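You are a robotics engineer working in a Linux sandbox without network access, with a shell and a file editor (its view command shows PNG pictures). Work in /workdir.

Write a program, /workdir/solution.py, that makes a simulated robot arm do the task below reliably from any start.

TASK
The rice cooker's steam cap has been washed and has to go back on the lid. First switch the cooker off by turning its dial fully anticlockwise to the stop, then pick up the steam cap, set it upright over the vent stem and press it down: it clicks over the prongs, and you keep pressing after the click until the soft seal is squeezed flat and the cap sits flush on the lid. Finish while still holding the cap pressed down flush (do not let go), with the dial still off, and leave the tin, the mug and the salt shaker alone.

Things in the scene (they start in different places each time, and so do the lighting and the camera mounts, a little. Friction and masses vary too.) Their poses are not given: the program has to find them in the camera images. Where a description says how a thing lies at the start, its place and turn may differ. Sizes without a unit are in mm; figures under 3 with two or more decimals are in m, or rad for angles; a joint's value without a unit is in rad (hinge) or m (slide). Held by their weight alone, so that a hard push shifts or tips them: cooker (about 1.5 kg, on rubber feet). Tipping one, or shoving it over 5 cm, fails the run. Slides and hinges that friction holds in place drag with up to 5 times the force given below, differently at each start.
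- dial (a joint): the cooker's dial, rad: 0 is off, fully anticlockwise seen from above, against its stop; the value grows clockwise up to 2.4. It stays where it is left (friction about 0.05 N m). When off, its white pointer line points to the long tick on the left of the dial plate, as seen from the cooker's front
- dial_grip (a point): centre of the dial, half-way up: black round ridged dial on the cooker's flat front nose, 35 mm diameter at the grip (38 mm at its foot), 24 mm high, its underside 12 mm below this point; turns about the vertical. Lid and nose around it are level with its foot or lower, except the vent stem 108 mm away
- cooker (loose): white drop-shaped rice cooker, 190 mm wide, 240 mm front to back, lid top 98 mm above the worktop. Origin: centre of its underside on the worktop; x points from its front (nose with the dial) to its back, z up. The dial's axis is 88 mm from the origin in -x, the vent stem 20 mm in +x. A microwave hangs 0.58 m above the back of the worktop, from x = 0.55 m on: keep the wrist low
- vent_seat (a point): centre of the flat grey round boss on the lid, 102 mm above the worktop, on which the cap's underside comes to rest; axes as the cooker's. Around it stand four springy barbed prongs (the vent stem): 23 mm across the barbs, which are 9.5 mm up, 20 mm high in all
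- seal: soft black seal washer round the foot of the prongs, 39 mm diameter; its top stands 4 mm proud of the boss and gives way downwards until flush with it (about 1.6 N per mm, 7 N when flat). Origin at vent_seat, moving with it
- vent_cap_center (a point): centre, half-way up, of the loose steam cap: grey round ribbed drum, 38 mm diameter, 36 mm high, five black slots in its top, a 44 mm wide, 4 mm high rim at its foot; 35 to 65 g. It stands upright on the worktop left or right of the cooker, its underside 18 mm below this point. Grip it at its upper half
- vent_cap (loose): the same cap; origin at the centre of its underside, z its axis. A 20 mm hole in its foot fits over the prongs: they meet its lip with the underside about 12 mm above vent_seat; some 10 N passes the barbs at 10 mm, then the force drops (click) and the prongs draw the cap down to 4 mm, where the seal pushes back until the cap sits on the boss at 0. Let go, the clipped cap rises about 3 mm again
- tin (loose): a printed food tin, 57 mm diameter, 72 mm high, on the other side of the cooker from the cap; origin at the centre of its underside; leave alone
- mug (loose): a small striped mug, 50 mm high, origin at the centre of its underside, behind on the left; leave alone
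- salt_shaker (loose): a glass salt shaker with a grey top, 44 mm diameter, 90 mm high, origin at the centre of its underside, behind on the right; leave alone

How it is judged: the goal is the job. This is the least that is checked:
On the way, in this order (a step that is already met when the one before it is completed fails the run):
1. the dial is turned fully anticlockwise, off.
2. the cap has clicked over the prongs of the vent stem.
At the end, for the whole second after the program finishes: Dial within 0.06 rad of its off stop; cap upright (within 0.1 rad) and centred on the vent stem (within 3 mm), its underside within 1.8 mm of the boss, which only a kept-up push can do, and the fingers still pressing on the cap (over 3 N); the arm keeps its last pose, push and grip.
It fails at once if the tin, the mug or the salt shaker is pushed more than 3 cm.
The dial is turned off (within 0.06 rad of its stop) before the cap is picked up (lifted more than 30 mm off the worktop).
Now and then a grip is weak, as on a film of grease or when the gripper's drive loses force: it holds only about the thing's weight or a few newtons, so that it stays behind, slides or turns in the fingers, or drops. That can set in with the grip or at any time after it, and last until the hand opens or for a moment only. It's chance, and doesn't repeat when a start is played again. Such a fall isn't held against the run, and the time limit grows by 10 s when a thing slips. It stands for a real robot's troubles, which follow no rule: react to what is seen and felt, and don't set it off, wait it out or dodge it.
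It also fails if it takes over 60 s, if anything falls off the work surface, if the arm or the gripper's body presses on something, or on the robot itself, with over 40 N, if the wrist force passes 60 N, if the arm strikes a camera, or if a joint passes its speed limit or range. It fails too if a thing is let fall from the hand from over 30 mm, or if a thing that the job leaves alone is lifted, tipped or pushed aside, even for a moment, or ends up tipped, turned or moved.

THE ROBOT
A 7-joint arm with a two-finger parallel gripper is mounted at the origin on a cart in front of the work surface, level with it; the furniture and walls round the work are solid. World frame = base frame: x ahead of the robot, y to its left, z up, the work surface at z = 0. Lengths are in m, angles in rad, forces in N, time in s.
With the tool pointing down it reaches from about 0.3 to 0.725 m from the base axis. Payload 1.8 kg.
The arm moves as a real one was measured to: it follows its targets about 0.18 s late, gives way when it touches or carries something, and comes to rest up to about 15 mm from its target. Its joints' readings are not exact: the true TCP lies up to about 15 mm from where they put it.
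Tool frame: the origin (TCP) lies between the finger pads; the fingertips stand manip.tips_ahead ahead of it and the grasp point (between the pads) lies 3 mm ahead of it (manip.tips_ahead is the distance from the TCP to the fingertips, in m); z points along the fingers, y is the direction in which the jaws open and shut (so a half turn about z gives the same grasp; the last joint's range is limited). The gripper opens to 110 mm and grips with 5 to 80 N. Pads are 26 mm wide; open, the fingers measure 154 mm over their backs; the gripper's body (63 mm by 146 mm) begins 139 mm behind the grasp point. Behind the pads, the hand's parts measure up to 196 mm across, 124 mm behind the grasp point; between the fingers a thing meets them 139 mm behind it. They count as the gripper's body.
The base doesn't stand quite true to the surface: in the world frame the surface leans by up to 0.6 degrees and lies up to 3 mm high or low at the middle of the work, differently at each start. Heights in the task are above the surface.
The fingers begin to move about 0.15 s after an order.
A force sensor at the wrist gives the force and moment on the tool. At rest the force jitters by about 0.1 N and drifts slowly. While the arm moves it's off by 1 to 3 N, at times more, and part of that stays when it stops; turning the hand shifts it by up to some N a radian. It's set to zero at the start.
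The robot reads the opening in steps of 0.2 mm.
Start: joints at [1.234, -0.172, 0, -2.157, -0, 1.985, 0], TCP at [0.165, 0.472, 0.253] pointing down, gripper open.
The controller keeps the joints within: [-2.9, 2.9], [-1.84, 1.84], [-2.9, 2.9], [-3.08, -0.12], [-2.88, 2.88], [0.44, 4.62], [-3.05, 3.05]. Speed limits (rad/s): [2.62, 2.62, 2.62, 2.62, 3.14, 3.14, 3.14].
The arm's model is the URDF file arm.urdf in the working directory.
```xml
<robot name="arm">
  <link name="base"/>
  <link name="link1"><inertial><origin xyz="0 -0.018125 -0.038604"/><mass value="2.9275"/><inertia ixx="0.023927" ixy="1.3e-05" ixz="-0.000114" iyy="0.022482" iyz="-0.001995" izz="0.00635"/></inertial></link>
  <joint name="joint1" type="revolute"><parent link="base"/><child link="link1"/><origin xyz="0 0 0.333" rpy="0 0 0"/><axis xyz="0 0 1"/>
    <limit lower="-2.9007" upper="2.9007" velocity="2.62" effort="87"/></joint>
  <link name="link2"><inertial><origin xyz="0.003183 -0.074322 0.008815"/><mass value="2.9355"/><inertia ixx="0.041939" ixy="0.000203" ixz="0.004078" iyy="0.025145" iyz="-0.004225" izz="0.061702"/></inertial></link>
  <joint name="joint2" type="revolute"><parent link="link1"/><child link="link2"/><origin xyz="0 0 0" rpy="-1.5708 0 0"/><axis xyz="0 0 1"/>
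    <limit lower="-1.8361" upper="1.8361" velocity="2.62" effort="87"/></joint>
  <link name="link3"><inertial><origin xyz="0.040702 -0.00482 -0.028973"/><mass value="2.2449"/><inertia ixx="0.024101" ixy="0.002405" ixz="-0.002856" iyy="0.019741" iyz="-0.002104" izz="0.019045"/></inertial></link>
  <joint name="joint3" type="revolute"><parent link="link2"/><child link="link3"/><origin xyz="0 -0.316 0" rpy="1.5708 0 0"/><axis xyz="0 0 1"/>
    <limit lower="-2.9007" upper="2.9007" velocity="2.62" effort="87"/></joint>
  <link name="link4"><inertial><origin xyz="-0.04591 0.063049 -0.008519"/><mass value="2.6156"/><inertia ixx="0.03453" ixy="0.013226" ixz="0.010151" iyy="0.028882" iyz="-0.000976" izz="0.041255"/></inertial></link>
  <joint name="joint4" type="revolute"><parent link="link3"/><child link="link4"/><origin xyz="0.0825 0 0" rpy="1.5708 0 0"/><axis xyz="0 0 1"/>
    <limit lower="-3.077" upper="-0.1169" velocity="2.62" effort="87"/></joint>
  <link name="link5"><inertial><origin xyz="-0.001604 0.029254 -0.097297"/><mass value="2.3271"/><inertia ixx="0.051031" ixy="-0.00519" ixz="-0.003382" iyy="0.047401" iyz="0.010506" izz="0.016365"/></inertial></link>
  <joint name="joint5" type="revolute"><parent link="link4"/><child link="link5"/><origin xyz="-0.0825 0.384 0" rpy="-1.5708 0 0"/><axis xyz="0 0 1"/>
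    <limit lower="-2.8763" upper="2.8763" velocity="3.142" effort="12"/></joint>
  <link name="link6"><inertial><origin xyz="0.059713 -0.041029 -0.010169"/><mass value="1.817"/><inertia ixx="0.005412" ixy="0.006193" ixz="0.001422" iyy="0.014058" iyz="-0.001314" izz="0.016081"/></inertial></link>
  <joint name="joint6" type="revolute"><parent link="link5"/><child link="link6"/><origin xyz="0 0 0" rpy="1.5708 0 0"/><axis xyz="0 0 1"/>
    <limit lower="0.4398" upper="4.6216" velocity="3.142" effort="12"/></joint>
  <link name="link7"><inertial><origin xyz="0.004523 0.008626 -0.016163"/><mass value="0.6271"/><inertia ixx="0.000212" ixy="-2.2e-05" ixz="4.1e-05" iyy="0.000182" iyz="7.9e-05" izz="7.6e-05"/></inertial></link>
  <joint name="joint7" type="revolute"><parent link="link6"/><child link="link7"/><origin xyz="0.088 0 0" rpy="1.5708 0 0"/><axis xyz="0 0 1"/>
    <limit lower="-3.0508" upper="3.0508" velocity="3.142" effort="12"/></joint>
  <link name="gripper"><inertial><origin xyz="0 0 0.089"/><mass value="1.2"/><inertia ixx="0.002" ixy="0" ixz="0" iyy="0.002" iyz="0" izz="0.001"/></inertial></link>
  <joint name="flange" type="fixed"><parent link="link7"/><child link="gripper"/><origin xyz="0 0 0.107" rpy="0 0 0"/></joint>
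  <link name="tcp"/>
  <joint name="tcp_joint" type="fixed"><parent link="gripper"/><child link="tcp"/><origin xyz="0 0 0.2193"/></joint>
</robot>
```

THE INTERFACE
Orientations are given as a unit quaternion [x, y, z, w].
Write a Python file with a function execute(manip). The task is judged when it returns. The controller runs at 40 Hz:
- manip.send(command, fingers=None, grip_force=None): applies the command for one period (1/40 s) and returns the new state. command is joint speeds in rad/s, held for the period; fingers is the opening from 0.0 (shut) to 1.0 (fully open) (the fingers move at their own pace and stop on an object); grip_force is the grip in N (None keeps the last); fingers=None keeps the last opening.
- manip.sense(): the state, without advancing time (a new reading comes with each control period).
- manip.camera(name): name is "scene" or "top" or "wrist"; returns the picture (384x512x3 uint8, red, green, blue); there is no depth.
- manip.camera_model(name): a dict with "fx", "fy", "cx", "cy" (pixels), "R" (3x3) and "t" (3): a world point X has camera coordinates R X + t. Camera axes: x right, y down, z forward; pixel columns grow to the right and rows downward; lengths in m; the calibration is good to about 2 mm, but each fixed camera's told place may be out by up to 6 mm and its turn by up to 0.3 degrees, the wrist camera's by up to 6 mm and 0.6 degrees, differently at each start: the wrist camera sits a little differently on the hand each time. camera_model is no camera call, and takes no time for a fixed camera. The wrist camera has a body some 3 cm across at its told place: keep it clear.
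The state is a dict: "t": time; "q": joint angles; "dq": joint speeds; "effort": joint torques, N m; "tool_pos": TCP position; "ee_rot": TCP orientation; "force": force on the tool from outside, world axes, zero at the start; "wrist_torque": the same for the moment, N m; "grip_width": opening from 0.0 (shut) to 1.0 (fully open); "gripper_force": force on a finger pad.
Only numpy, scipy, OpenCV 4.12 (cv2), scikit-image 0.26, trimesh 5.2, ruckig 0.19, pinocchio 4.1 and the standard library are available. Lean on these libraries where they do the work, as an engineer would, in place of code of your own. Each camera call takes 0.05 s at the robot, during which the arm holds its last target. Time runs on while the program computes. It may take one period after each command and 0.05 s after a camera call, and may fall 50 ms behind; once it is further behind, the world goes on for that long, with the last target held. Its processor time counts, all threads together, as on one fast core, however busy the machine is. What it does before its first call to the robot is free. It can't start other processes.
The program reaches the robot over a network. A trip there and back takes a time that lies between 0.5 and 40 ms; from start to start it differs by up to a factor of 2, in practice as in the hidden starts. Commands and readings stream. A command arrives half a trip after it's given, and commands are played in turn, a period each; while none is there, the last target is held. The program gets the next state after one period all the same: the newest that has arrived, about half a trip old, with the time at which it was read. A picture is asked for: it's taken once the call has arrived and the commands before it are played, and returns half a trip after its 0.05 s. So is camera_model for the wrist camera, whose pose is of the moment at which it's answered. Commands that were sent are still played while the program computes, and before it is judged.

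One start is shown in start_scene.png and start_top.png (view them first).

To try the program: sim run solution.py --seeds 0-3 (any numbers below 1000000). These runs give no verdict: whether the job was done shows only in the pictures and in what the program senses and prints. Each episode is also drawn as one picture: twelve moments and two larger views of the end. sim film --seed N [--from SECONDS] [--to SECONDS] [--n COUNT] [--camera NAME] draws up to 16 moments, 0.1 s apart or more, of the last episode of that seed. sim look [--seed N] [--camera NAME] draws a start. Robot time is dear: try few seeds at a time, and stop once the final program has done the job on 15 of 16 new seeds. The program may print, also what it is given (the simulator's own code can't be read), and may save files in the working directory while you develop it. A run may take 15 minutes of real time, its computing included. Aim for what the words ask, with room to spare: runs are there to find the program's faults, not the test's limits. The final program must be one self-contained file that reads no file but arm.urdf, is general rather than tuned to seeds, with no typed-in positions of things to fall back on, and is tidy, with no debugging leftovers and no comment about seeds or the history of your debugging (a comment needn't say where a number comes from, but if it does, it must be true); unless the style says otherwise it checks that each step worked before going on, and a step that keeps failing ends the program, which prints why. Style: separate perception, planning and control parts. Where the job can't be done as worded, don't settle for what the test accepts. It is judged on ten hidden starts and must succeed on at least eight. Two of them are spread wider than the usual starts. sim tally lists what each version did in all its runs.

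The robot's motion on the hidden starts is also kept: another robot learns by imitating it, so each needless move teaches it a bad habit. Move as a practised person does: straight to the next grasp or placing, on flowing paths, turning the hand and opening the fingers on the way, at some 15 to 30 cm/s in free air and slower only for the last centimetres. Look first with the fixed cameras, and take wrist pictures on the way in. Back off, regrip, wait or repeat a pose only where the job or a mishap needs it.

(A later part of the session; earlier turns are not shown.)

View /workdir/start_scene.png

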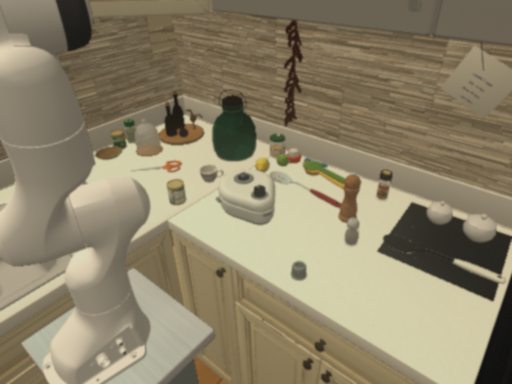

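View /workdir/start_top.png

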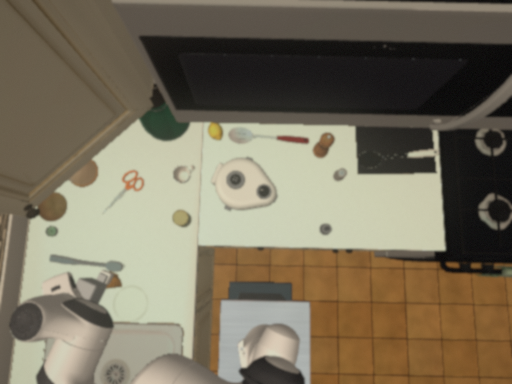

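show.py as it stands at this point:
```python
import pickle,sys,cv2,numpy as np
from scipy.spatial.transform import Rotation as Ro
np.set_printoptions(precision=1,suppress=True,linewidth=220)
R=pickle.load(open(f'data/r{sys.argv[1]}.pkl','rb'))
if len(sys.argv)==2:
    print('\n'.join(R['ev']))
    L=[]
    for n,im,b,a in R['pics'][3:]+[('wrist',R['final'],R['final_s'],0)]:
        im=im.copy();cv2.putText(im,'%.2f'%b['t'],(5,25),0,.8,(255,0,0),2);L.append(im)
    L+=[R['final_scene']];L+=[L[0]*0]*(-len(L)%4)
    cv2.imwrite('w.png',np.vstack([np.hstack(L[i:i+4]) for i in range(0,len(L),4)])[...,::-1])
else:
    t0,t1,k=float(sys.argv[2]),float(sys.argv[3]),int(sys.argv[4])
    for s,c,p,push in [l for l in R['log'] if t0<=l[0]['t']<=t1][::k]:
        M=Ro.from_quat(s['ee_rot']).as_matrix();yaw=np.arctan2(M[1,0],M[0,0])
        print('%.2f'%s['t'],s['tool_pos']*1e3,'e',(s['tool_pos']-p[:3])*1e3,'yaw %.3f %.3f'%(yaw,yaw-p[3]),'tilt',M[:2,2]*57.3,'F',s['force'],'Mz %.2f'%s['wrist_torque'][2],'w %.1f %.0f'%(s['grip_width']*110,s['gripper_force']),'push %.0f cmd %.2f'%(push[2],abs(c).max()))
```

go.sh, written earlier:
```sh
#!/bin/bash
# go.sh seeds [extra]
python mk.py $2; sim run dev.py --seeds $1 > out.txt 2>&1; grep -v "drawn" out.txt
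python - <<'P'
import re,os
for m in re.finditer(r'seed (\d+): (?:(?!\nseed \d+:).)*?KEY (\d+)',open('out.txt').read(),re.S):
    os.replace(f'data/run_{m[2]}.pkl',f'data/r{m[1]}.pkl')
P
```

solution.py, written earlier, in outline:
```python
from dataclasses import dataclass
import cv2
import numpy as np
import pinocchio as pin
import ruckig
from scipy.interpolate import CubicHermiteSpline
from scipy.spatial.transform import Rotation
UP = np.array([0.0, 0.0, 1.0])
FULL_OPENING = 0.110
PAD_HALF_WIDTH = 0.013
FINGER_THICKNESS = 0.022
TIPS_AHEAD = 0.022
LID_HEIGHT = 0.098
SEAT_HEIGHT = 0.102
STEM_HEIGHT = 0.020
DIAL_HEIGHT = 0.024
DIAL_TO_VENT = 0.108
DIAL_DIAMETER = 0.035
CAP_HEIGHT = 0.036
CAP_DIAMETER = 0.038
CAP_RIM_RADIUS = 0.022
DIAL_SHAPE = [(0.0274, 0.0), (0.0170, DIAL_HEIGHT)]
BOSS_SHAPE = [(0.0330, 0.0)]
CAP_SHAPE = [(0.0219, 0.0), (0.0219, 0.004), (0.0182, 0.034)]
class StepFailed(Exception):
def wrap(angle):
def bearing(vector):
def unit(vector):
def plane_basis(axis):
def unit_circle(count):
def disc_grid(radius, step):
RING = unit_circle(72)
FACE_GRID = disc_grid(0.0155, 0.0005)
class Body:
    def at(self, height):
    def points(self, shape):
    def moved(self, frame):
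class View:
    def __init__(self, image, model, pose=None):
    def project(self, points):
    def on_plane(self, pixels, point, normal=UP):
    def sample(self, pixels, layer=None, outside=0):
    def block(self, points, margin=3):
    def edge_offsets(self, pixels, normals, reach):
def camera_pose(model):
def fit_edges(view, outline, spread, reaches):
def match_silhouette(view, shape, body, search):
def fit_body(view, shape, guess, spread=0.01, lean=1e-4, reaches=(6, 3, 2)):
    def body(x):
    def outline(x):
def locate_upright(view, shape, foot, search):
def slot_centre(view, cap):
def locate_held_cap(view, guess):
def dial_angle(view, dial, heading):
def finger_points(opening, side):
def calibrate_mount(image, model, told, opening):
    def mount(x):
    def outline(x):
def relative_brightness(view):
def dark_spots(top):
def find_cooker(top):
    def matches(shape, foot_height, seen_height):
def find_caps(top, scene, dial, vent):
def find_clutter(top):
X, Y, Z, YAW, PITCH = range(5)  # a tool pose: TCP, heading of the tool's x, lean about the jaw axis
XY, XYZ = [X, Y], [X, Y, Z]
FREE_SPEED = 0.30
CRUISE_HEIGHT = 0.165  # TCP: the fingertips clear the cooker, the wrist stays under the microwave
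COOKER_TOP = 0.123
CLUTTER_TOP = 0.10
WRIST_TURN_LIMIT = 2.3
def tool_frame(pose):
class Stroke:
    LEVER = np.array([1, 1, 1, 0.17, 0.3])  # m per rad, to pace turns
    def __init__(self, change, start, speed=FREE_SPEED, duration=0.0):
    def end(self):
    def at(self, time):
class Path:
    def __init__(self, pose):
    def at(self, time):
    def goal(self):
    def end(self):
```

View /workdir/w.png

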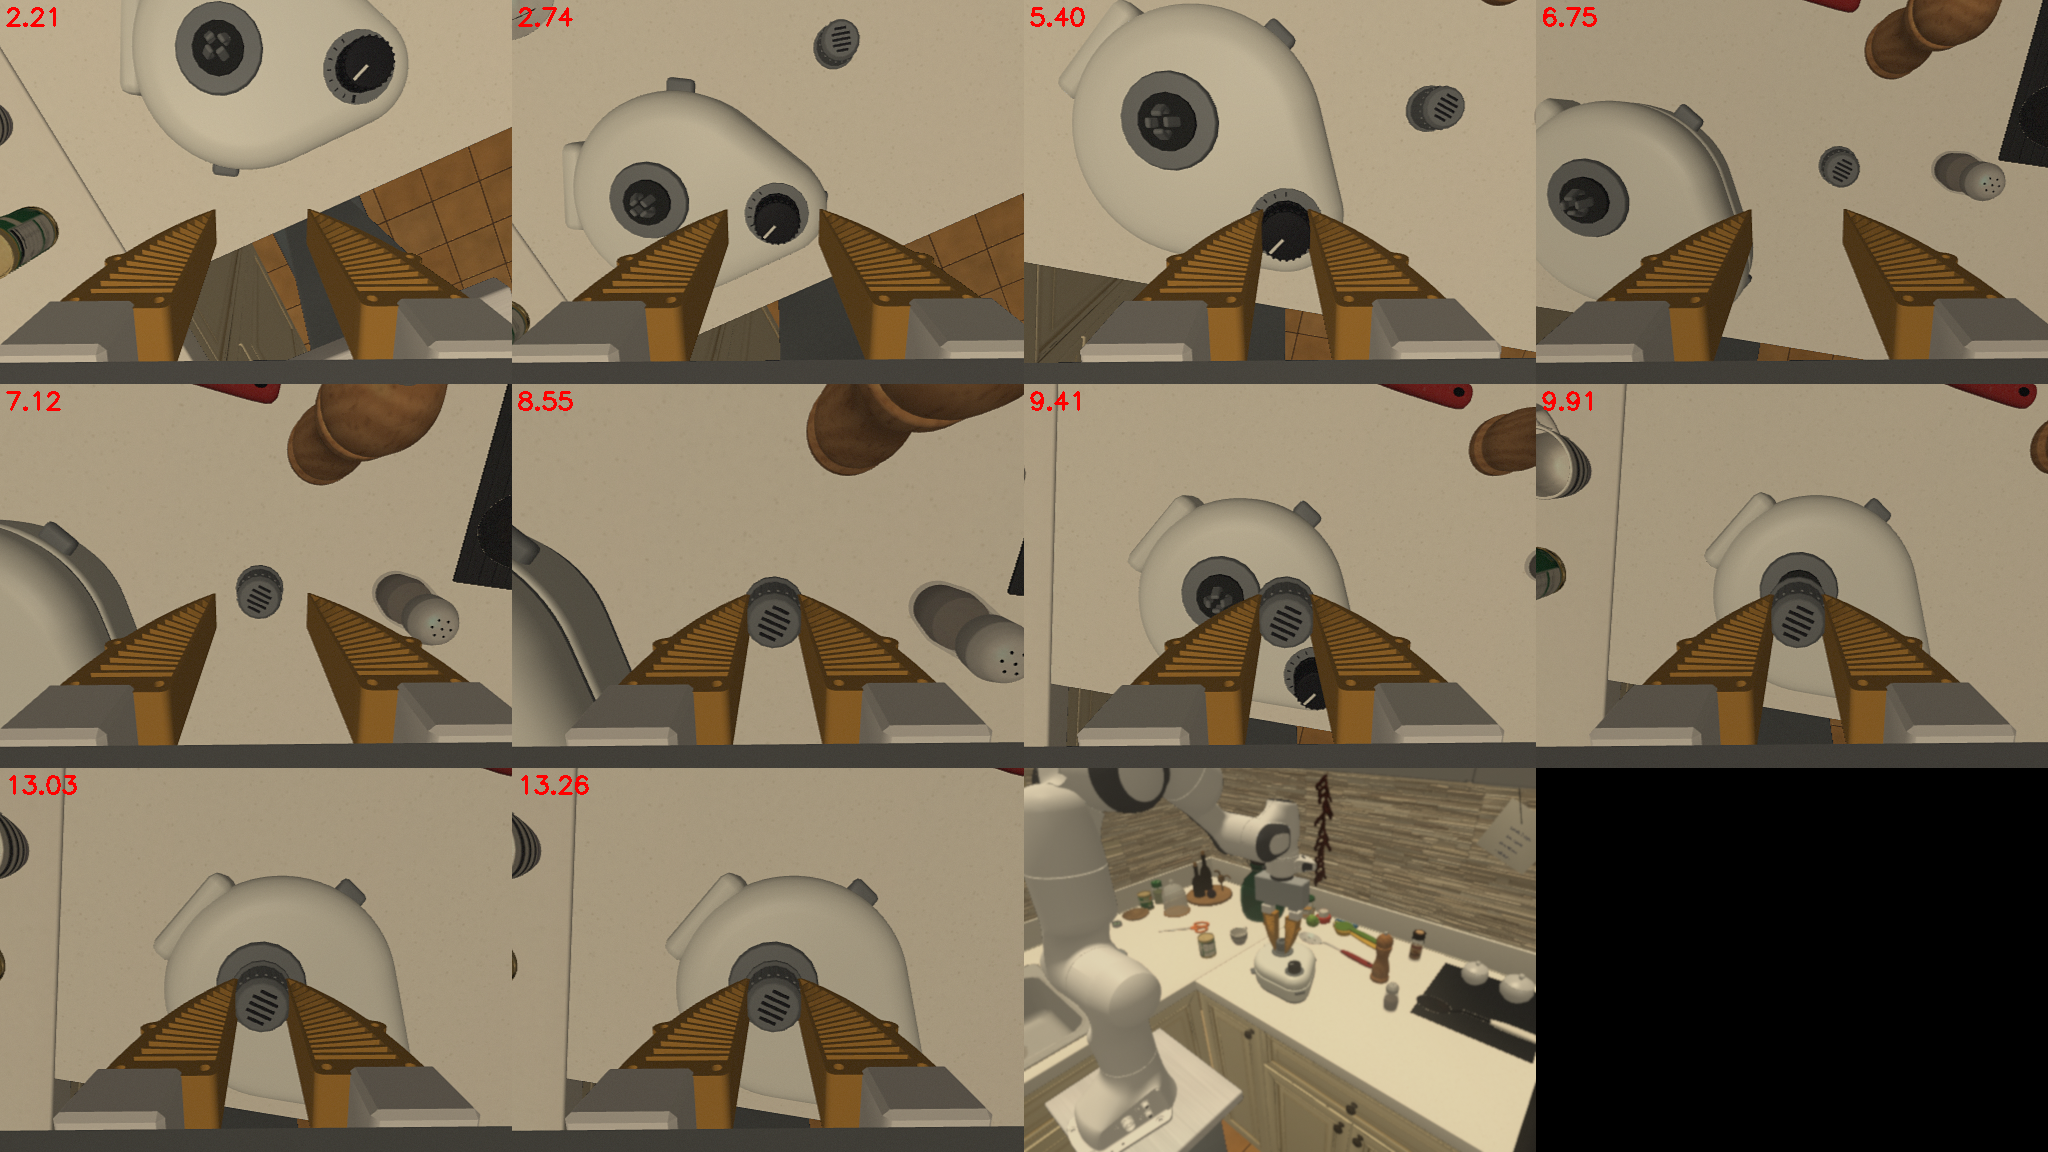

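```bash
cd /workdir; ./go.sh 1-6; for s in 1 2 3 4 5 6; do echo == $s; python show.py $s | grep -E "fit_body|held|dial_angle|turn_to|RAISED|close_on|yaw"; done
```

```text
seed 1: ran (16.97 s)
  peaks (forces smoothed over 0.04 s; joint_speed as a share of its limit): {'wrist_N': 21.28, 'joint_speed': 0.37}
  printed:
    height -0.006815440193294303 19.1466689616334
    DONE
    KEY 47660 t 15.5 force [-4.3 -0.  19.1]
seed 2: ran (13.72 s)
  peaks (forces smoothed over 0.04 s; joint_speed as a share of its limit): {'wrist_N': 21.99, 'joint_speed': 0.46}
  printed:
    STOPPED the hand has run into something
    KEY 59106 t 12.3 force [-3.5  1.3 18.8]
seed 3: ran (15.34 s)
  peaks (forces smoothed over 0.04 s; joint_speed as a share of its limit): {'wrist_N': 19.44, 'joint_speed': 0.51}
  printed:
    height -0.00670422950912411 19.029793262569157
    DONE
    KEY 49502 t 13.8 force [-2.9  0.3 18.5]
seed 4: ran (15.4 s)
  peaks (forces smoothed over 0.04 s; joint_speed as a share of its limit): {'wrist_N': 18.55, 'joint_speed': 0.5}
  printed:
    height -0.005842866879188974 19.01584033574306
    DONE
    KEY 53004 t 13.9 force [-2.8  0.8 18.4]
seed 5: ran (15.9 s)
  peaks (forces smoothed over 0.04 s; joint_speed as a share of its limit): {'wrist_N': 19.17, 'joint_speed': 0.36}
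  printed:
    height -0.006143398926539062 18.997667293950894
    DONE
    KEY 50563 t 14.4 force [-1.5  0.5 19. ]
seed 6: ran (15.29 s)
  peaks (forces smoothed over 0.04 s; joint_speed as a share of its limit): {'wrist_N': 19.19, 'joint_speed': 0.29}
  printed:
    height -0.005123202510769004 18.96882095809497
    DONE
    KEY 21735 t 13.8 force [-1.9  0.3 19.2]
6 run
== 1
2.26-2.26 fit_body [604.   -2.9 107.1] ax [-0.   0.  57.3] 0.958
2.26-2.26 fit_body [599.5 104.4 107.1] ax [ 0.   0.  57.3] 1.000
2.26-2.26 dial_angle 0.771
2.80-2.80 fit_body [598.3  -8.9 103.3] ax [-0.   0.  57.3] 0.972
2.80-2.80 fit_body [594.5  99.5 100.7] ax [-0.   0.  57.3] 0.375
2.80-2.80 dial_angle 0.775
3.72-4.02 close_on True
4.02-5.72 turn_to_stop True
5.74-5.74 fit_body [598.1  -8.2 103.6] ax [-0.   0.  57.3] 0.472
5.74-5.74 fit_body [594.4  99.  103.4] ax [ 0.   0.  57.3] 1.000
5.74-5.74 dial_angle -0.003
5.93-5.93 choose_grasp_yaw 0.490
7.96-7.96 fit_body [ 473.  -424.8   -2. ] ax [-0.   0.  57.3] 0.542
8.32-8.32 fit_body [ 472.5 -421.5    0.1] ax [-0.   0.  57.3] 0.986
9.39-9.69 close_on True
5.93-9.69 pick_cap None held [-1.   0.  31.1] ax [  0.   -0.  -57.3]
10.07-10.07 fit_body [ 475.1 -423.4   10.4] ax [-0.4  0.7 57.3] 0.528
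10.07-10.07 fit_body [ 475.1 -423.6    9.7] ax [-1.2  0.8 57.3] 0.528
10.07-10.07 check_held None held [-0.1  0.3 31.5] ax [ -0.6  -1.  -57.3]
11.86-11.86 fit_body [597.   99.2 105.1] ax [-0.   0.  57.3] 1.000
12.35-12.35 fit_body [600.4  99.8 107. ] ax [-0.   0.  57.3] 0.542
15.47-15.47 fit_body [599.8 100.9 105. ] ax [-0.   0.  57.3] 0.458
== 2
2.23-2.23 fit_body [439.8 -98.2 101.1] ax [ 0.  -0.  57.3] 0.903
2.23-2.23 fit_body [489.   -1.5 105.1] ax [-0.  -0.  57.3] 0.986
2.23-2.23 dial_angle 0.984
2.77-2.77 fit_body [ 432.5 -100.    99.5] ax [-0.   0.  57.3] 0.986
2.77-2.77 fit_body [482.4  -5.3 103.3] ax [-0.  -0.  57.3] 0.667
2.77-2.77 dial_angle 0.980
3.43-3.73 close_on True
3.73-5.61 turn_to_stop True
5.63-5.63 fit_body [432.5 -99.1 100.8] ax [-0.  -0.  57.3] 0.486
5.63-5.63 fit_body [481.8  -3.3 101.8] ax [-0.   0.  57.3] 1.000
5.63-5.63 dial_angle -0.004
5.83-5.83 choose_grasp_yaw 0.071
7.28-7.28 fit_body [ 546.6 -325.5   -4.5] ax [-0.   0.  57.3] 1.000
7.67-7.67 fit_body [ 544.2 -323.3   -2.1] ax [-0.   0.  57.3] 0.986
8.38-8.66 close_on True
5.83-8.66 pick_cap None held [-0.2  0.  29.2] ax [ -0.1  -0.1 -57.3]
9.03-9.03 fit_body [ 545.1 -323.6    8.6] ax [ 0.   0.2 57.3] 0.556
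9.03-9.03 fit_body [ 544.8 -323.6    7.2] ax [-1.   0.1 57.3] 0.556
9.03-9.03 check_held None held [-0.2  0.1 31. ] ax [ -0.9  -0.2 -57.3]
10.12-10.12 fit_body [483.4  -4.9  99.1] ax [ 0.   0.  57.3] 0.556
10.62-10.62 fit_body [487.6  -5.2 104.8] ax [ 0.   0.  57.3] 0.542
10.62-12.28 press_cap RAISED StepFailed('the hand has run into something')
== 3
2.52-2.52 fit_body [ 505.4 -144.8  102.8] ax [-0.   0.  57.3] 0.944
2.52-2.52 fit_body [524.8 -39.3 104. ] ax [-0.   0.  57.3] 1.000
2.52-2.52 dial_angle 1.426
3.06-3.06 fit_body [ 499.7 -148.6  100. ] ax [-0.   0.  57.3] 0.917
3.06-3.06 fit_body [519.5 -42.6  99.7] ax [-0.   0.  57.3] 0.264
3.06-3.06 dial_angle 1.433
3.73-4.03 close_on True
4.03-6.10 turn_to_stop True
6.12-6.12 fit_body [ 499.9 -147.7  100.6] ax [-0.  -0.  57.3] 0.500
6.12-6.12 fit_body [519.4 -42.1 100.1] ax [-0.   0.  57.3] 1.000
6.12-6.12 dial_angle 0.001
6.32-6.32 choose_grasp_yaw 0.854
7.42-7.42 fit_body [ 473.9 -298.7   -5.8] ax [-0.   0.  57.3] 0.750
7.81-7.81 fit_body [ 472.7 -294.8   -4.3] ax [-0.   0.  57.3] 0.972
8.53-8.82 close_on True
6.32-8.82 pick_cap None held [ 0.8  0.  30.1] ax [ -0.   -0.  -57.3]
9.20-9.20 fit_body [ 475.  -293.3    6.7] ax [-0.6  0.7 57.3] 0.583
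9.20-9.20 fit_body [ 474.8 -293.4    4.7] ax [-1.3 -0.6 57.3] 0.583
9.20-9.20 check_held None held [ 2.7  0.3 31.2] ax [ -1.3  -0.6 -57.3]
10.17-10.17 fit_body [522.  -43.2 102.2] ax [-0.   0.  57.3] 1.000
10.67-10.67 fit_body [525.1 -42.4 104.2] ax [-0.   0.  57.3] 0.542
13.83-13.83 fit_body [524.9 -41.3 102.6] ax [ 0.   0.  57.3] 0.472
== 4
2.27-2.27 fit_body [565.3 -41.6 110.5] ax [-0.  -0.  57.3] 0.986
2.27-2.27 fit_body [614.6  53.7 110.9] ax [-0.   0.  57.3] 0.667
2.27-2.27 dial_angle 1.394
2.82-2.82 fit_body [559.5 -47.2 106.6] ax [-0.   0.  57.3] 1.000
2.82-2.82 fit_body [609.8  47.7 107.5] ax [-0.   0.  57.3] 0.819
2.82-2.82 dial_angle 1.401
3.73-4.03 close_on True
4.03-6.11 turn_to_stop True
6.13-6.13 fit_body [559.5 -46.5 107.5] ax [ 0.   0.  57.3] 0.528
6.13-6.13 fit_body [609.2  48.7 107.1] ax [-0.   0.  57.3] 1.000
6.13-6.13 dial_angle 0.000
6.33-6.33 choose_grasp_yaw 1.048
7.53-7.53 fit_body [ 495.  -216.8    4.3] ax [-0.   0.  57.3] 1.000
7.91-7.91 fit_body [ 492.4 -215.4    2.7] ax [-0.   0.  57.3] 0.986
8.65-8.93 close_on True
6.33-8.93 pick_cap None held [ 0.6  0.  29.6] ax [  0.   -0.1 -57.3]
9.30-9.30 fit_body [ 493.  -212.7   13. ] ax [-0.2  0.2 57.3] 0.583
9.30-9.30 fit_body [ 493.  -212.8   12.1] ax [-0.7 -0.3 57.3] 0.569
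9.30-9.30 check_held None held [ 2.3  0.1 30.3] ax [ -0.6  -0.5 -57.3]
10.27-10.27 fit_body [611.6  46.8 109.2] ax [ 0.   0.  57.3] 1.000
10.76-10.76 fit_body [614.7  46.8 110.3] ax [-0.   0.  57.3] 0.514
13.90-13.90 fit_body [614.2  47.8 109.3] ax [-0.   0.  57.3] 0.444
== 5
2.10-2.10 fit_body [466.1 -38.3 104.2] ax [-0.  -0.  57.3] 0.875
2.10-2.10 fit_body [503.8  62.3 107.1] ax [-0.  -0.  57.3] 1.000
2.10-2.10 dial_angle 0.754
2.64-2.64 fit_body [460.3 -42.9 101.1] ax [-0.   0.  57.3] 0.917
2.64-2.64 fit_body [498.5  56.9 104. ] ax [-0.   0.  57.3] 0.639
2.64-2.64 dial_angle 0.754
3.31-3.61 close_on True
3.61-5.38 turn_to_stop True
5.41-5.41 fit_body [460.  -41.8 100.7] ax [ 0.  -0.  57.3] 0.458
5.41-5.41 fit_body [498.   58.6 102.8] ax [-0.  -0.  57.3] 1.000
5.41-5.41 dial_angle -0.005
5.60-5.60 choose_grasp_yaw 0.407
7.67-7.67 fit_body [364.8 396.5   3.5] ax [-0.  -0.  57.3] 0.833
8.04-8.04 fit_body [366.1 398.5   5.5] ax [ 0.  -0.  57.3] 1.000
8.76-9.06 close_on True
5.60-9.06 pick_cap None held [-1.4  0.  29.7] ax [ -0.1   0.1 -57.3]
9.43-9.43 fit_body [366.3 399.5  16.6] ax [-0.3  0.1 57.3] 0.514
9.43-9.43 fit_body [366.1 399.3  14. ] ax [-2.1 -0.5 57.3] 0.528
9.43-9.43 check_held None held [-2.7  0.2 33.5] ax [ -1.9  -0.5 -57.3]
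10.65-10.65 fit_body [505.4  62.5 107.4] ax [-0.  -0.  57.3] 0.667
11.21-11.21 fit_body [503.9  57.3 106.4] ax [-0.   0.  57.3] 0.444
14.40-14.40 fit_body [503.   58.4 104.2] ax [-0.   0.  57.3] 0.417
== 6
1.94-1.94 fit_body [471.9  20.1 108.5] ax [-0.   0.  57.3] 0.903
1.94-1.94 fit_body [504.2 122.7 110. ] ax [-0.   0.  57.3] 1.000
1.94-1.94 dial_angle 0.623
2.48-2.48 fit_body [466.1  15.1 104.7] ax [-0.   0.  57.3] 0.986
2.48-2.48 fit_body [499.3 116.9 107.1] ax [ 0.  -0.  57.3] 0.750
2.48-2.48 dial_angle 0.616
3.15-3.45 close_on True
3.45-5.10 turn_to_stop True
5.12-5.12 fit_body [466.   15.9 105.6] ax [-0.  -0.  57.3] 0.514
5.12-5.12 fit_body [498.7 118.3 106.1] ax [ 0.   0.  57.3] 1.000
5.12-5.12 dial_angle -0.006
5.32-5.32 choose_grasp_yaw 0.380
7.22-7.22 fit_body [410.4 403.8   5.7] ax [-0.  -0.  57.3] 1.000
7.58-7.58 fit_body [411.8 405.7   6.4] ax [-0.   0.  57.3] 1.000
8.30-8.60 close_on True
5.32-8.60 pick_cap None held [-1.4  0.  29.6] ax [ -0.1   0.  -57.3]
8.97-8.97 fit_body [412.  407.   17.9] ax [-0.2 -0.3 57.3] 0.528
8.97-8.97 fit_body [411.8 406.9  16.4] ax [-1.4 -0.6 57.3] 0.528
8.97-8.97 check_held None held [-2.6  0.2 32.4] ax [ -1.2  -0.1 -57.3]
9.99-9.99 fit_body [507.2 120.2 111.8] ax [ 0.   0.  57.3] 0.611
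10.56-10.56 fit_body [504.6 117.  108.7] ax [ 0.   0.  57.3] 0.500
13.79-13.79 fit_body [504.2 118.3 108.6] ax [-0.   0.  57.3] 0.431
```

```bash
cd /workdir; python show.py 2 11.6 12.4 1; python show.py 1 12.9 14.6 2
cat > t5.py <<'E'
from solution import *
import pickle
np.set_printoptions(precision=1,suppress=True,linewidth=200)
def views(s):
    R=pickle.load(open(f'data/r{s}.pkl','rb'));out=[]
    for i,P,T,w in R['looks']:
        T=pin.SE3(T);v=View(R['pics'][i][1],R['wrist'],pin.SE3(P))
        for side in(-1,1):v.block(finger_points(w,side)@T.rotation.T+T.translation)
        out.append((v,T))
    return R,out
if __name__=='__main__':
  L=[]
  for s in(0,1,4):
    R,V=views(s);row=[]
    for v,T in (V[5],V[7],V[8]):
        g=Body(np.array([0,0,.03]),-UP).moved(T);c=np.int32(v.project(g.at(.012)))
        row.append(cv2.resize(cv2.convertScaleAbs(v.image[c[1]-60:c[1]+45,c[0]-52:c[0]+53],alpha=1.6),None,fx=6,fy=6,interpolation=cv2.INTER_CUBIC))
    L.append(np.hstack(row))
  cv2.imwrite('w.png',np.vstack(L)[...,::-1])
  for s in range(7):
    R,V=views(s);M=pin.SE3(R['mount']);K=Kinematics();told=K.frame(R['pics'][2][3]['q']).inverse()*camera_pose(R['wrist']);print(s,(M.translation-told.translation)*1e3,pin.log3(M.rotation@told.rotation.T)*573)
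E
python t5.py
```

View /workdir/w.png

```text
11.61 [486.4  -4.9 141.6] e [-1.3  0.3 -0.3] yaw 0.075 0.004 tilt [-0.2  0. ] F [-2.5  0.6  4.1] Mz 0.00 w 33.7 64 push -4 cmd 1.11
11.63 [486.5  -4.9 141.5] e [-1.3  0.3 -0.2] yaw 0.075 0.004 tilt [-0.2  0. ] F [-3.2  0.6  5.1] Mz 0.02 w 33.7 64 push -5 cmd 0.09
11.66 [486.6  -4.9 141.4] e [-1.2  0.3 -0.1] yaw 0.075 0.004 tilt [-0.2  0. ] F [-3.2  0.6  5.4] Mz 0.01 w 33.7 64 push -6 cmd 0.07
11.68 [486.6  -4.9 141.4] e [-1.2  0.3 -0. ] yaw 0.075 0.004 tilt [-0.2  0. ] F [-2.9  0.4  5. ] Mz 0.01 w 33.7 64 push -6 cmd 0.06
11.71 [486.6  -4.9 141.4] e [-1.2  0.3 -0. ] yaw 0.075 0.004 tilt [-0.2  0. ] F [-2.6  0.5  5. ] Mz 0.01 w 33.7 64 push -6 cmd 0.06
11.73 [486.5  -4.9 141.3] e [-1.2  0.3 -0. ] yaw 0.075 0.004 tilt [-0.2  0. ] F [-2.5  0.4  5.3] Mz 0.01 w 33.7 64 push -7 cmd 0.05
11.76 [486.5  -4.9 141.3] e [-1.3  0.3 -0. ] yaw 0.075 0.004 tilt [-0.2  0. ] F [-2.3  0.7  5.7] Mz 0.01 w 33.7 64 push -8 cmd 0.06
11.78 [486.5  -4.9 141.3] e [-1.3  0.3 -0. ] yaw 0.075 0.004 tilt [-0.2  0. ] F [-2.1  0.6  6.1] Mz -0.01 w 33.7 64 push -8 cmd 0.06
11.81 [486.4  -4.9 141.2] e [-1.3  0.3 -0. ] yaw 0.075 0.004 tilt [-0.2  0. ] F [-1.9  0.4  6.2] Mz -0.01 w 33.7 64 push -8 cmd 0.06
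11.83 [486.4  -4.9 141.2] e [-1.4  0.3 -0. ] yaw 0.075 0.004 tilt [-0.2  0. ] F [-1.8  0.5  6.7] Mz -0.00 w 33.7 64 push -9 cmd 0.06
11.86 [486.3  -4.9 141.2] e [-1.4  0.3 -0. ] yaw 0.075 0.004 tilt [-0.2  0. ] F [-1.7  0.5  6.9] Mz 0.00 w 33.7 64 push -10 cmd 0.06
11.88 [486.3  -4.9 141.2] e [-1.5  0.3 -0. ] yaw 0.075 0.004 tilt [-0.2  0. ] F [-1.5  0.5  7.1] Mz 0.02 w 33.7 64 push -10 cmd 0.06
11.91 [486.3  -4.9 141.1] e [-1.5  0.3 -0. ] yaw 0.075 0.004 tilt [-0.2  0. ] F [-1.3  0.7  7.3] Mz -0.02 w 33.7 64 push -10 cmd 0.06
11.93 [486.2  -4.9 141.1] e [-1.5  0.3 -0. ] yaw 0.075 0.004 tilt [-0.2  0. ] F [-1.1  0.6  7.7] Mz -0.01 w 33.7 64 push -11 cmd 0.06
11.96 [486.2  -4.9 141. ] e [-1.6  0.3 -0. ] yaw 0.075 0.004 tilt [-0.2  0. ] F [-1.1  0.6  8. ] Mz -0.00 w 33.7 64 push -12 cmd 0.06
11.98 [486.1  -4.9 141. ] e [-1.6  0.3 -0.1] yaw 0.075 0.004 tilt [-0.2  0. ] F [-1.   0.5  8.4] Mz 0.01 w 33.7 64 push -12 cmd 0.06
12.01 [486.1  -4.9 140.9] e [-1.7  0.3 -0.1] yaw 0.075 0.004 tilt [-0.2  0. ] F [-1.   0.5  8.8] Mz -0.01 w 33.7 64 push -12 cmd 0.06
12.03 [486.   -4.9 140.8] e [-1.8  0.3 -0.1] yaw 0.075 0.004 tilt [-0.2  0. ] F [-0.8  0.5  9.2] Mz -0.00 w 33.7 65 push -13 cmd 0.06
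12.06 [485.9  -4.8 140.7] e [-1.8  0.3 -0.1] yaw 0.075 0.004 tilt [-0.2  0. ] F [-0.9  0.5  9.4] Mz -0.02 w 33.7 65 push -14 cmd 0.06
12.08 [485.9  -4.8 140.6] e [-1.9  0.3 -0.1] yaw 0.075 0.004 tilt [-0.3  0. ] F [-0.6  0.6  8.8] Mz -0.02 w 33.7 64 push -14 cmd 0.06
12.11 [485.7  -4.8 140.3] e [-2.1  0.3 -0.3] yaw 0.075 0.004 tilt [-0.3  0. ] F [0.1 0.8 6.4] Mz -0.01 w 33.7 64 push -14 cmd 0.06
12.13 [485.3  -4.8 139.7] e [-2.4  0.3 -0.6] yaw 0.075 0.004 tilt [-0.4  0. ] F [1.7 1.1 2.8] Mz -0.02 w 33.7 64 push -15 cmd 0.07
12.16 [485.   -4.8 138.6] e [-2.8  0.3 -1.1] yaw 0.075 0.004 tilt [-0.4  0. ] F [1.8 1.6 3. ] Mz -0.03 w 33.7 64 push -16 cmd 0.14
12.18 [484.7  -4.8 137.3] e [-3.1  0.3 -1.4] yaw 0.075 0.004 tilt [-0.5  0. ] F [2.3 2.1 2.9] Mz -0.03 w 33.7 64 push -16 cmd 0.19
12.21 [484.4  -4.8 135.6] e [-3.4  0.3 -1.7] yaw 0.075 0.004 tilt [-0.6  0. ] F [2.9 1.7 0.2] Mz -0.04 w 33.7 64 push -16 cmd 0.22
12.23 [484.1  -4.8 133.6] e [-3.7  0.3 -2.1] yaw 0.075 0.004 tilt [-0.7  0. ] F [3.2 0.9 1.9] Mz -0.01 w 33.7 64 push -17 cmd 0.27
12.26 [484.1  -4.8 131.5] e [-3.7  0.3 -2.1] yaw 0.075 0.004 tilt [-0.7  0. ] F [2.  1.5 4.8] Mz -0.01 w 33.7 64 push -18 cmd 0.31
12.28 [484.3  -4.8 129.9] e [-3.5  0.4 -1.6] yaw 0.075 0.004 tilt [-0.7  0. ] F [-10.9   3.1  44.6] Mz 0.05 w 33.7 69 push -18 cmd 0.28
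12.92 [597.1 100.3 160.3] e [-3.1  0.2 -1.9] yaw 0.494 0.004 tilt [-0.4 -0.1] F [-0.5 -0.  -0.2] Mz -0.00 w 33.7 63 push 0 cmd 0.13
12.97 [597.7 100.2 158.9] e [-2.5  0.1 -1.6] yaw 0.494 0.004 tilt [-0.4 -0. ] F [-0.5  0.  -0.2] Mz 0.00 w 33.7 63 push 0 cmd 0.11
13.02 [598.6 100.3 157.7] e [-1.7  0.2 -1.1] yaw 0.494 0.004 tilt [-0.3 -0. ] F [-0.6 -0.5 -0.3] Mz 0.00 w 33.7 63 push 0 cmd 0.09
13.07 [599.5 100.3 156.5] e [-0.7  0.2 -0.5] yaw 0.494 0.004 tilt [-0.2 -0. ] F [-0.5 -0.2 -0.2] Mz 0.00 w 33.7 63 push 0 cmd 0.09
13.12 [600.3 100.4 155.2] e [ 0.1  0.3 -0. ] yaw 0.494 0.004 tilt [-0.2 -0. ] F [-0.4  0.2 -0. ] Mz -0.00 w 33.7 63 push 0 cmd 0.09
13.17 [600.9 100.5 153.8] e [0.6 0.4 0.4] yaw 0.494 0.004 tilt [-0.1  0. ] F [-0.5  0.2  0.2] Mz -0.00 w 33.7 63 push 0 cmd 0.10
13.22 [601.1 100.6 152.2] e [0.9 0.5 0.5] yaw 0.494 0.004 tilt [-0.1  0. ] F [-0.  -0.3  0.3] Mz 0.01 w 33.7 63 push 0 cmd 0.10
13.27 [601.  100.5 150.4] e [0.8 0.4 0.4] yaw 0.494 0.004 tilt [-0.1  0. ] F [-0.3  0.3  0.1] Mz -0.00 w 33.7 63 push 0 cmd 0.09
13.32 [600.6 100.5 148.4] e [0.3 0.3 0.2] yaw 0.494 0.004 tilt [-0.2 -0. ] F [-0.8  0.2  0.3] Mz -0.00 w 33.7 63 push 0 cmd 0.10
13.37 [599.9 100.3 146.4] e [-0.3  0.2 -0. ] yaw 0.494 0.004 tilt [-0.3 -0. ] F [-1.2  0.2  1. ] Mz 0.01 w 33.7 63 push 0 cmd 0.10
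13.42 [599.3 100.2 144.7] e [-1.   0.1  0. ] yaw 0.494 0.004 tilt [-0.3 -0. ] F [-1.9  0.   1.2] Mz 0.02 w 33.7 63 push 0 cmd 0.09
13.47 [598.8 100.1 143.5] e [-1.4  0.   0.5] yaw 0.494 0.004 tilt [-0.3 -0. ] F [-2.   0.1  3.3] Mz 0.01 w 33.7 63 push 0 cmd 0.04
13.52 [598.9 100.2 143. ] e [-1.3  0.1 -0.1] yaw 0.494 0.004 tilt [-0.3 -0. ] F [-3.1  0.4  5. ] Mz 0.02 w 33.7 63 push -5 cmd 0.08
13.57 [599.  100.2 143. ] e [-1.3  0.1 -0. ] yaw 0.494 0.004 tilt [-0.3 -0. ] F [-2.7  0.3  4.3] Mz 0.01 w 33.7 63 push -6 cmd 0.05
13.62 [598.9 100.2 142.9] e [-1.4  0.  -0. ] yaw 0.494 0.004 tilt [-0.3 -0. ] F [-2.4  0.4  5.1] Mz 0.01 w 33.7 63 push -7 cmd 0.05
13.67 [598.8 100.1 142.8] e [-1.4  0.  -0. ] yaw 0.494 0.004 tilt [-0.3 -0. ] F [-2.   0.4  5.9] Mz -0.00 w 33.7 63 push -8 cmd 0.05
13.72 [598.8 100.1 142.8] e [-1.5  0.  -0. ] yaw 0.494 0.004 tilt [-0.3 -0. ] F [-2.1  0.4  6.4] Mz 0.02 w 33.7 63 push -9 cmd 0.05
13.77 [598.7 100.1 142.7] e [-1.6  0.  -0.1] yaw 0.494 0.004 tilt [-0.3 -0. ] F [-1.7  0.6  7.3] Mz -0.00 w 33.7 63 push -10 cmd 0.05
13.82 [598.7 100.1 142.6] e [-1.6  0.  -0.1] yaw 0.494 0.004 tilt [-0.3 -0. ] F [-1.6  0.6  8.1] Mz 0.02 w 33.7 63 push -11 cmd 0.05
13.87 [598.6 100.1 142.4] e [-1.7  0.  -0.1] yaw 0.494 0.004 tilt [-0.3 -0. ] F [-1.6  0.8  9.2] Mz 0.01 w 33.7 63 push -12 cmd 0.05
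13.92 [598.5 100.1 142.2] e [-1.7 -0.  -0.1] yaw 0.494 0.004 tilt [-0.4 -0. ] F [-1.7  0.9  9.7] Mz -0.01 w 33.7 63 push -13 cmd 0.05
13.97 [598.3 100.1 141.8] e [-1.9 -0.  -0.3] yaw 0.494 0.004 tilt [-0.4 -0. ] F [-1.   0.9  6.5] Mz 0.00 w 33.7 63 push -14 cmd 0.06
14.02 [597.6  99.9 139.8] e [-2.7 -0.2 -1.2] yaw 0.494 0.004 tilt [-0.6 -0.1] F [0.8 0.6 3.7] Mz 0.00 w 33.7 63 push -15 cmd 0.14
14.07 [596.9  99.8 136.2] e [-3.4 -0.3 -2.1] yaw 0.494 0.004 tilt [-0.8 -0.1] F [1.2 0.5 1.5] Mz -0.03 w 33.7 62 push -16 cmd 0.23
14.12 [596.9  99.8 131.7] e [-3.4 -0.3 -2.2] yaw 0.494 0.004 tilt [-0.9 -0.1] F [-9.1 -0.7 36.8] Mz 0.07 w 33.7 67 push -17 cmd 0.31
14.17 [597.   99.8 132.1] e [-3.2 -0.3  0.5] yaw 0.494 0.004 tilt [-0.9 -0.1] F [-3.   0.1 10. ] Mz 0.03 w 33.7 63 push -16 cmd 0.01
14.22 [596.7  99.8 131.7] e [-3.5 -0.3 -0.2] yaw 0.494 0.004 tilt [-0.9 -0.1] F [-4.3 -0.1 18.7] Mz 0.03 w 33.7 64 push -17 cmd 0.05
14.27 [596.8  99.8 131.7] e [-3.4 -0.3 -0. ] yaw 0.494 0.004 tilt [-0.9 -0.1] F [-4.4 -0.1 18.8] Mz 0.05 w 33.7 64 push -17 cmd 0.01
14.32 [596.8  99.8 131.7] e [-3.5 -0.3 -0. ] yaw 0.494 0.004 tilt [-0.9 -0.1] F [-4.6 -0.1 18.6] Mz 0.02 w 33.7 64 push -17 cmd 0.00
14.37 [596.8  99.8 131.7] e [-3.5 -0.3 -0. ] yaw 0.494 0.004 tilt [-0.9 -0.1] F [-4.5  0.  18.7] Mz 0.02 w 33.7 64 push -17 cmd 0.00
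14.42 [596.8  99.8 131.7] e [-3.5 -0.3 -0. ] yaw 0.494 0.004 tilt [-0.9 -0.1] F [-4.5 -0.  18.6] Mz 0.04 w 33.7 64 push -17 cmd 0.00
14.47 [596.8  99.8 131.7] e [-3.5 -0.3 -0. ] yaw 0.494 0.004 tilt [-0.9 -0.1] F [-4.5  0.1 18.7] Mz 0.03 w 33.7 64 push -18 cmd 0.00
14.52 [596.8  99.8 131.7] e [-3.5 -0.3 -0. ] yaw 0.494 0.004 tilt [-0.9 -0.1] F [-4.4  0.  18.9] Mz 0.03 w 33.7 64 push -18 cmd 0.00
14.57 [596.8  99.8 131.7] e [-3.5 -0.3 -0. ] yaw 0.494 0.004 tilt [-0.9 -0.1] F [-4.6 -0.1 19. ] Mz 0.04 w 33.7 64 push -18 cmd 0.00
0 [ 4.  -3.1  4.2] [-3.7  0.4  2.2]
1 [3.3 2.6 3.2] [-2.5  0.2  0.6]
2 [ 5.2 -1.2  1.8] [ 2.7 -0.3 -2.5]
3 [ 0.6 -1.3  5.2] [-2.3  0.3  0.5]
4 [-0.9 -1.  -2.3] [-1.6  1.3  2.5]
5 [-3.7 -2.   0.6] [ 1.   0.3 -1.8]
6 [ 1.3 -2.6  7.1] [-1.5  0.3  1.9]
```

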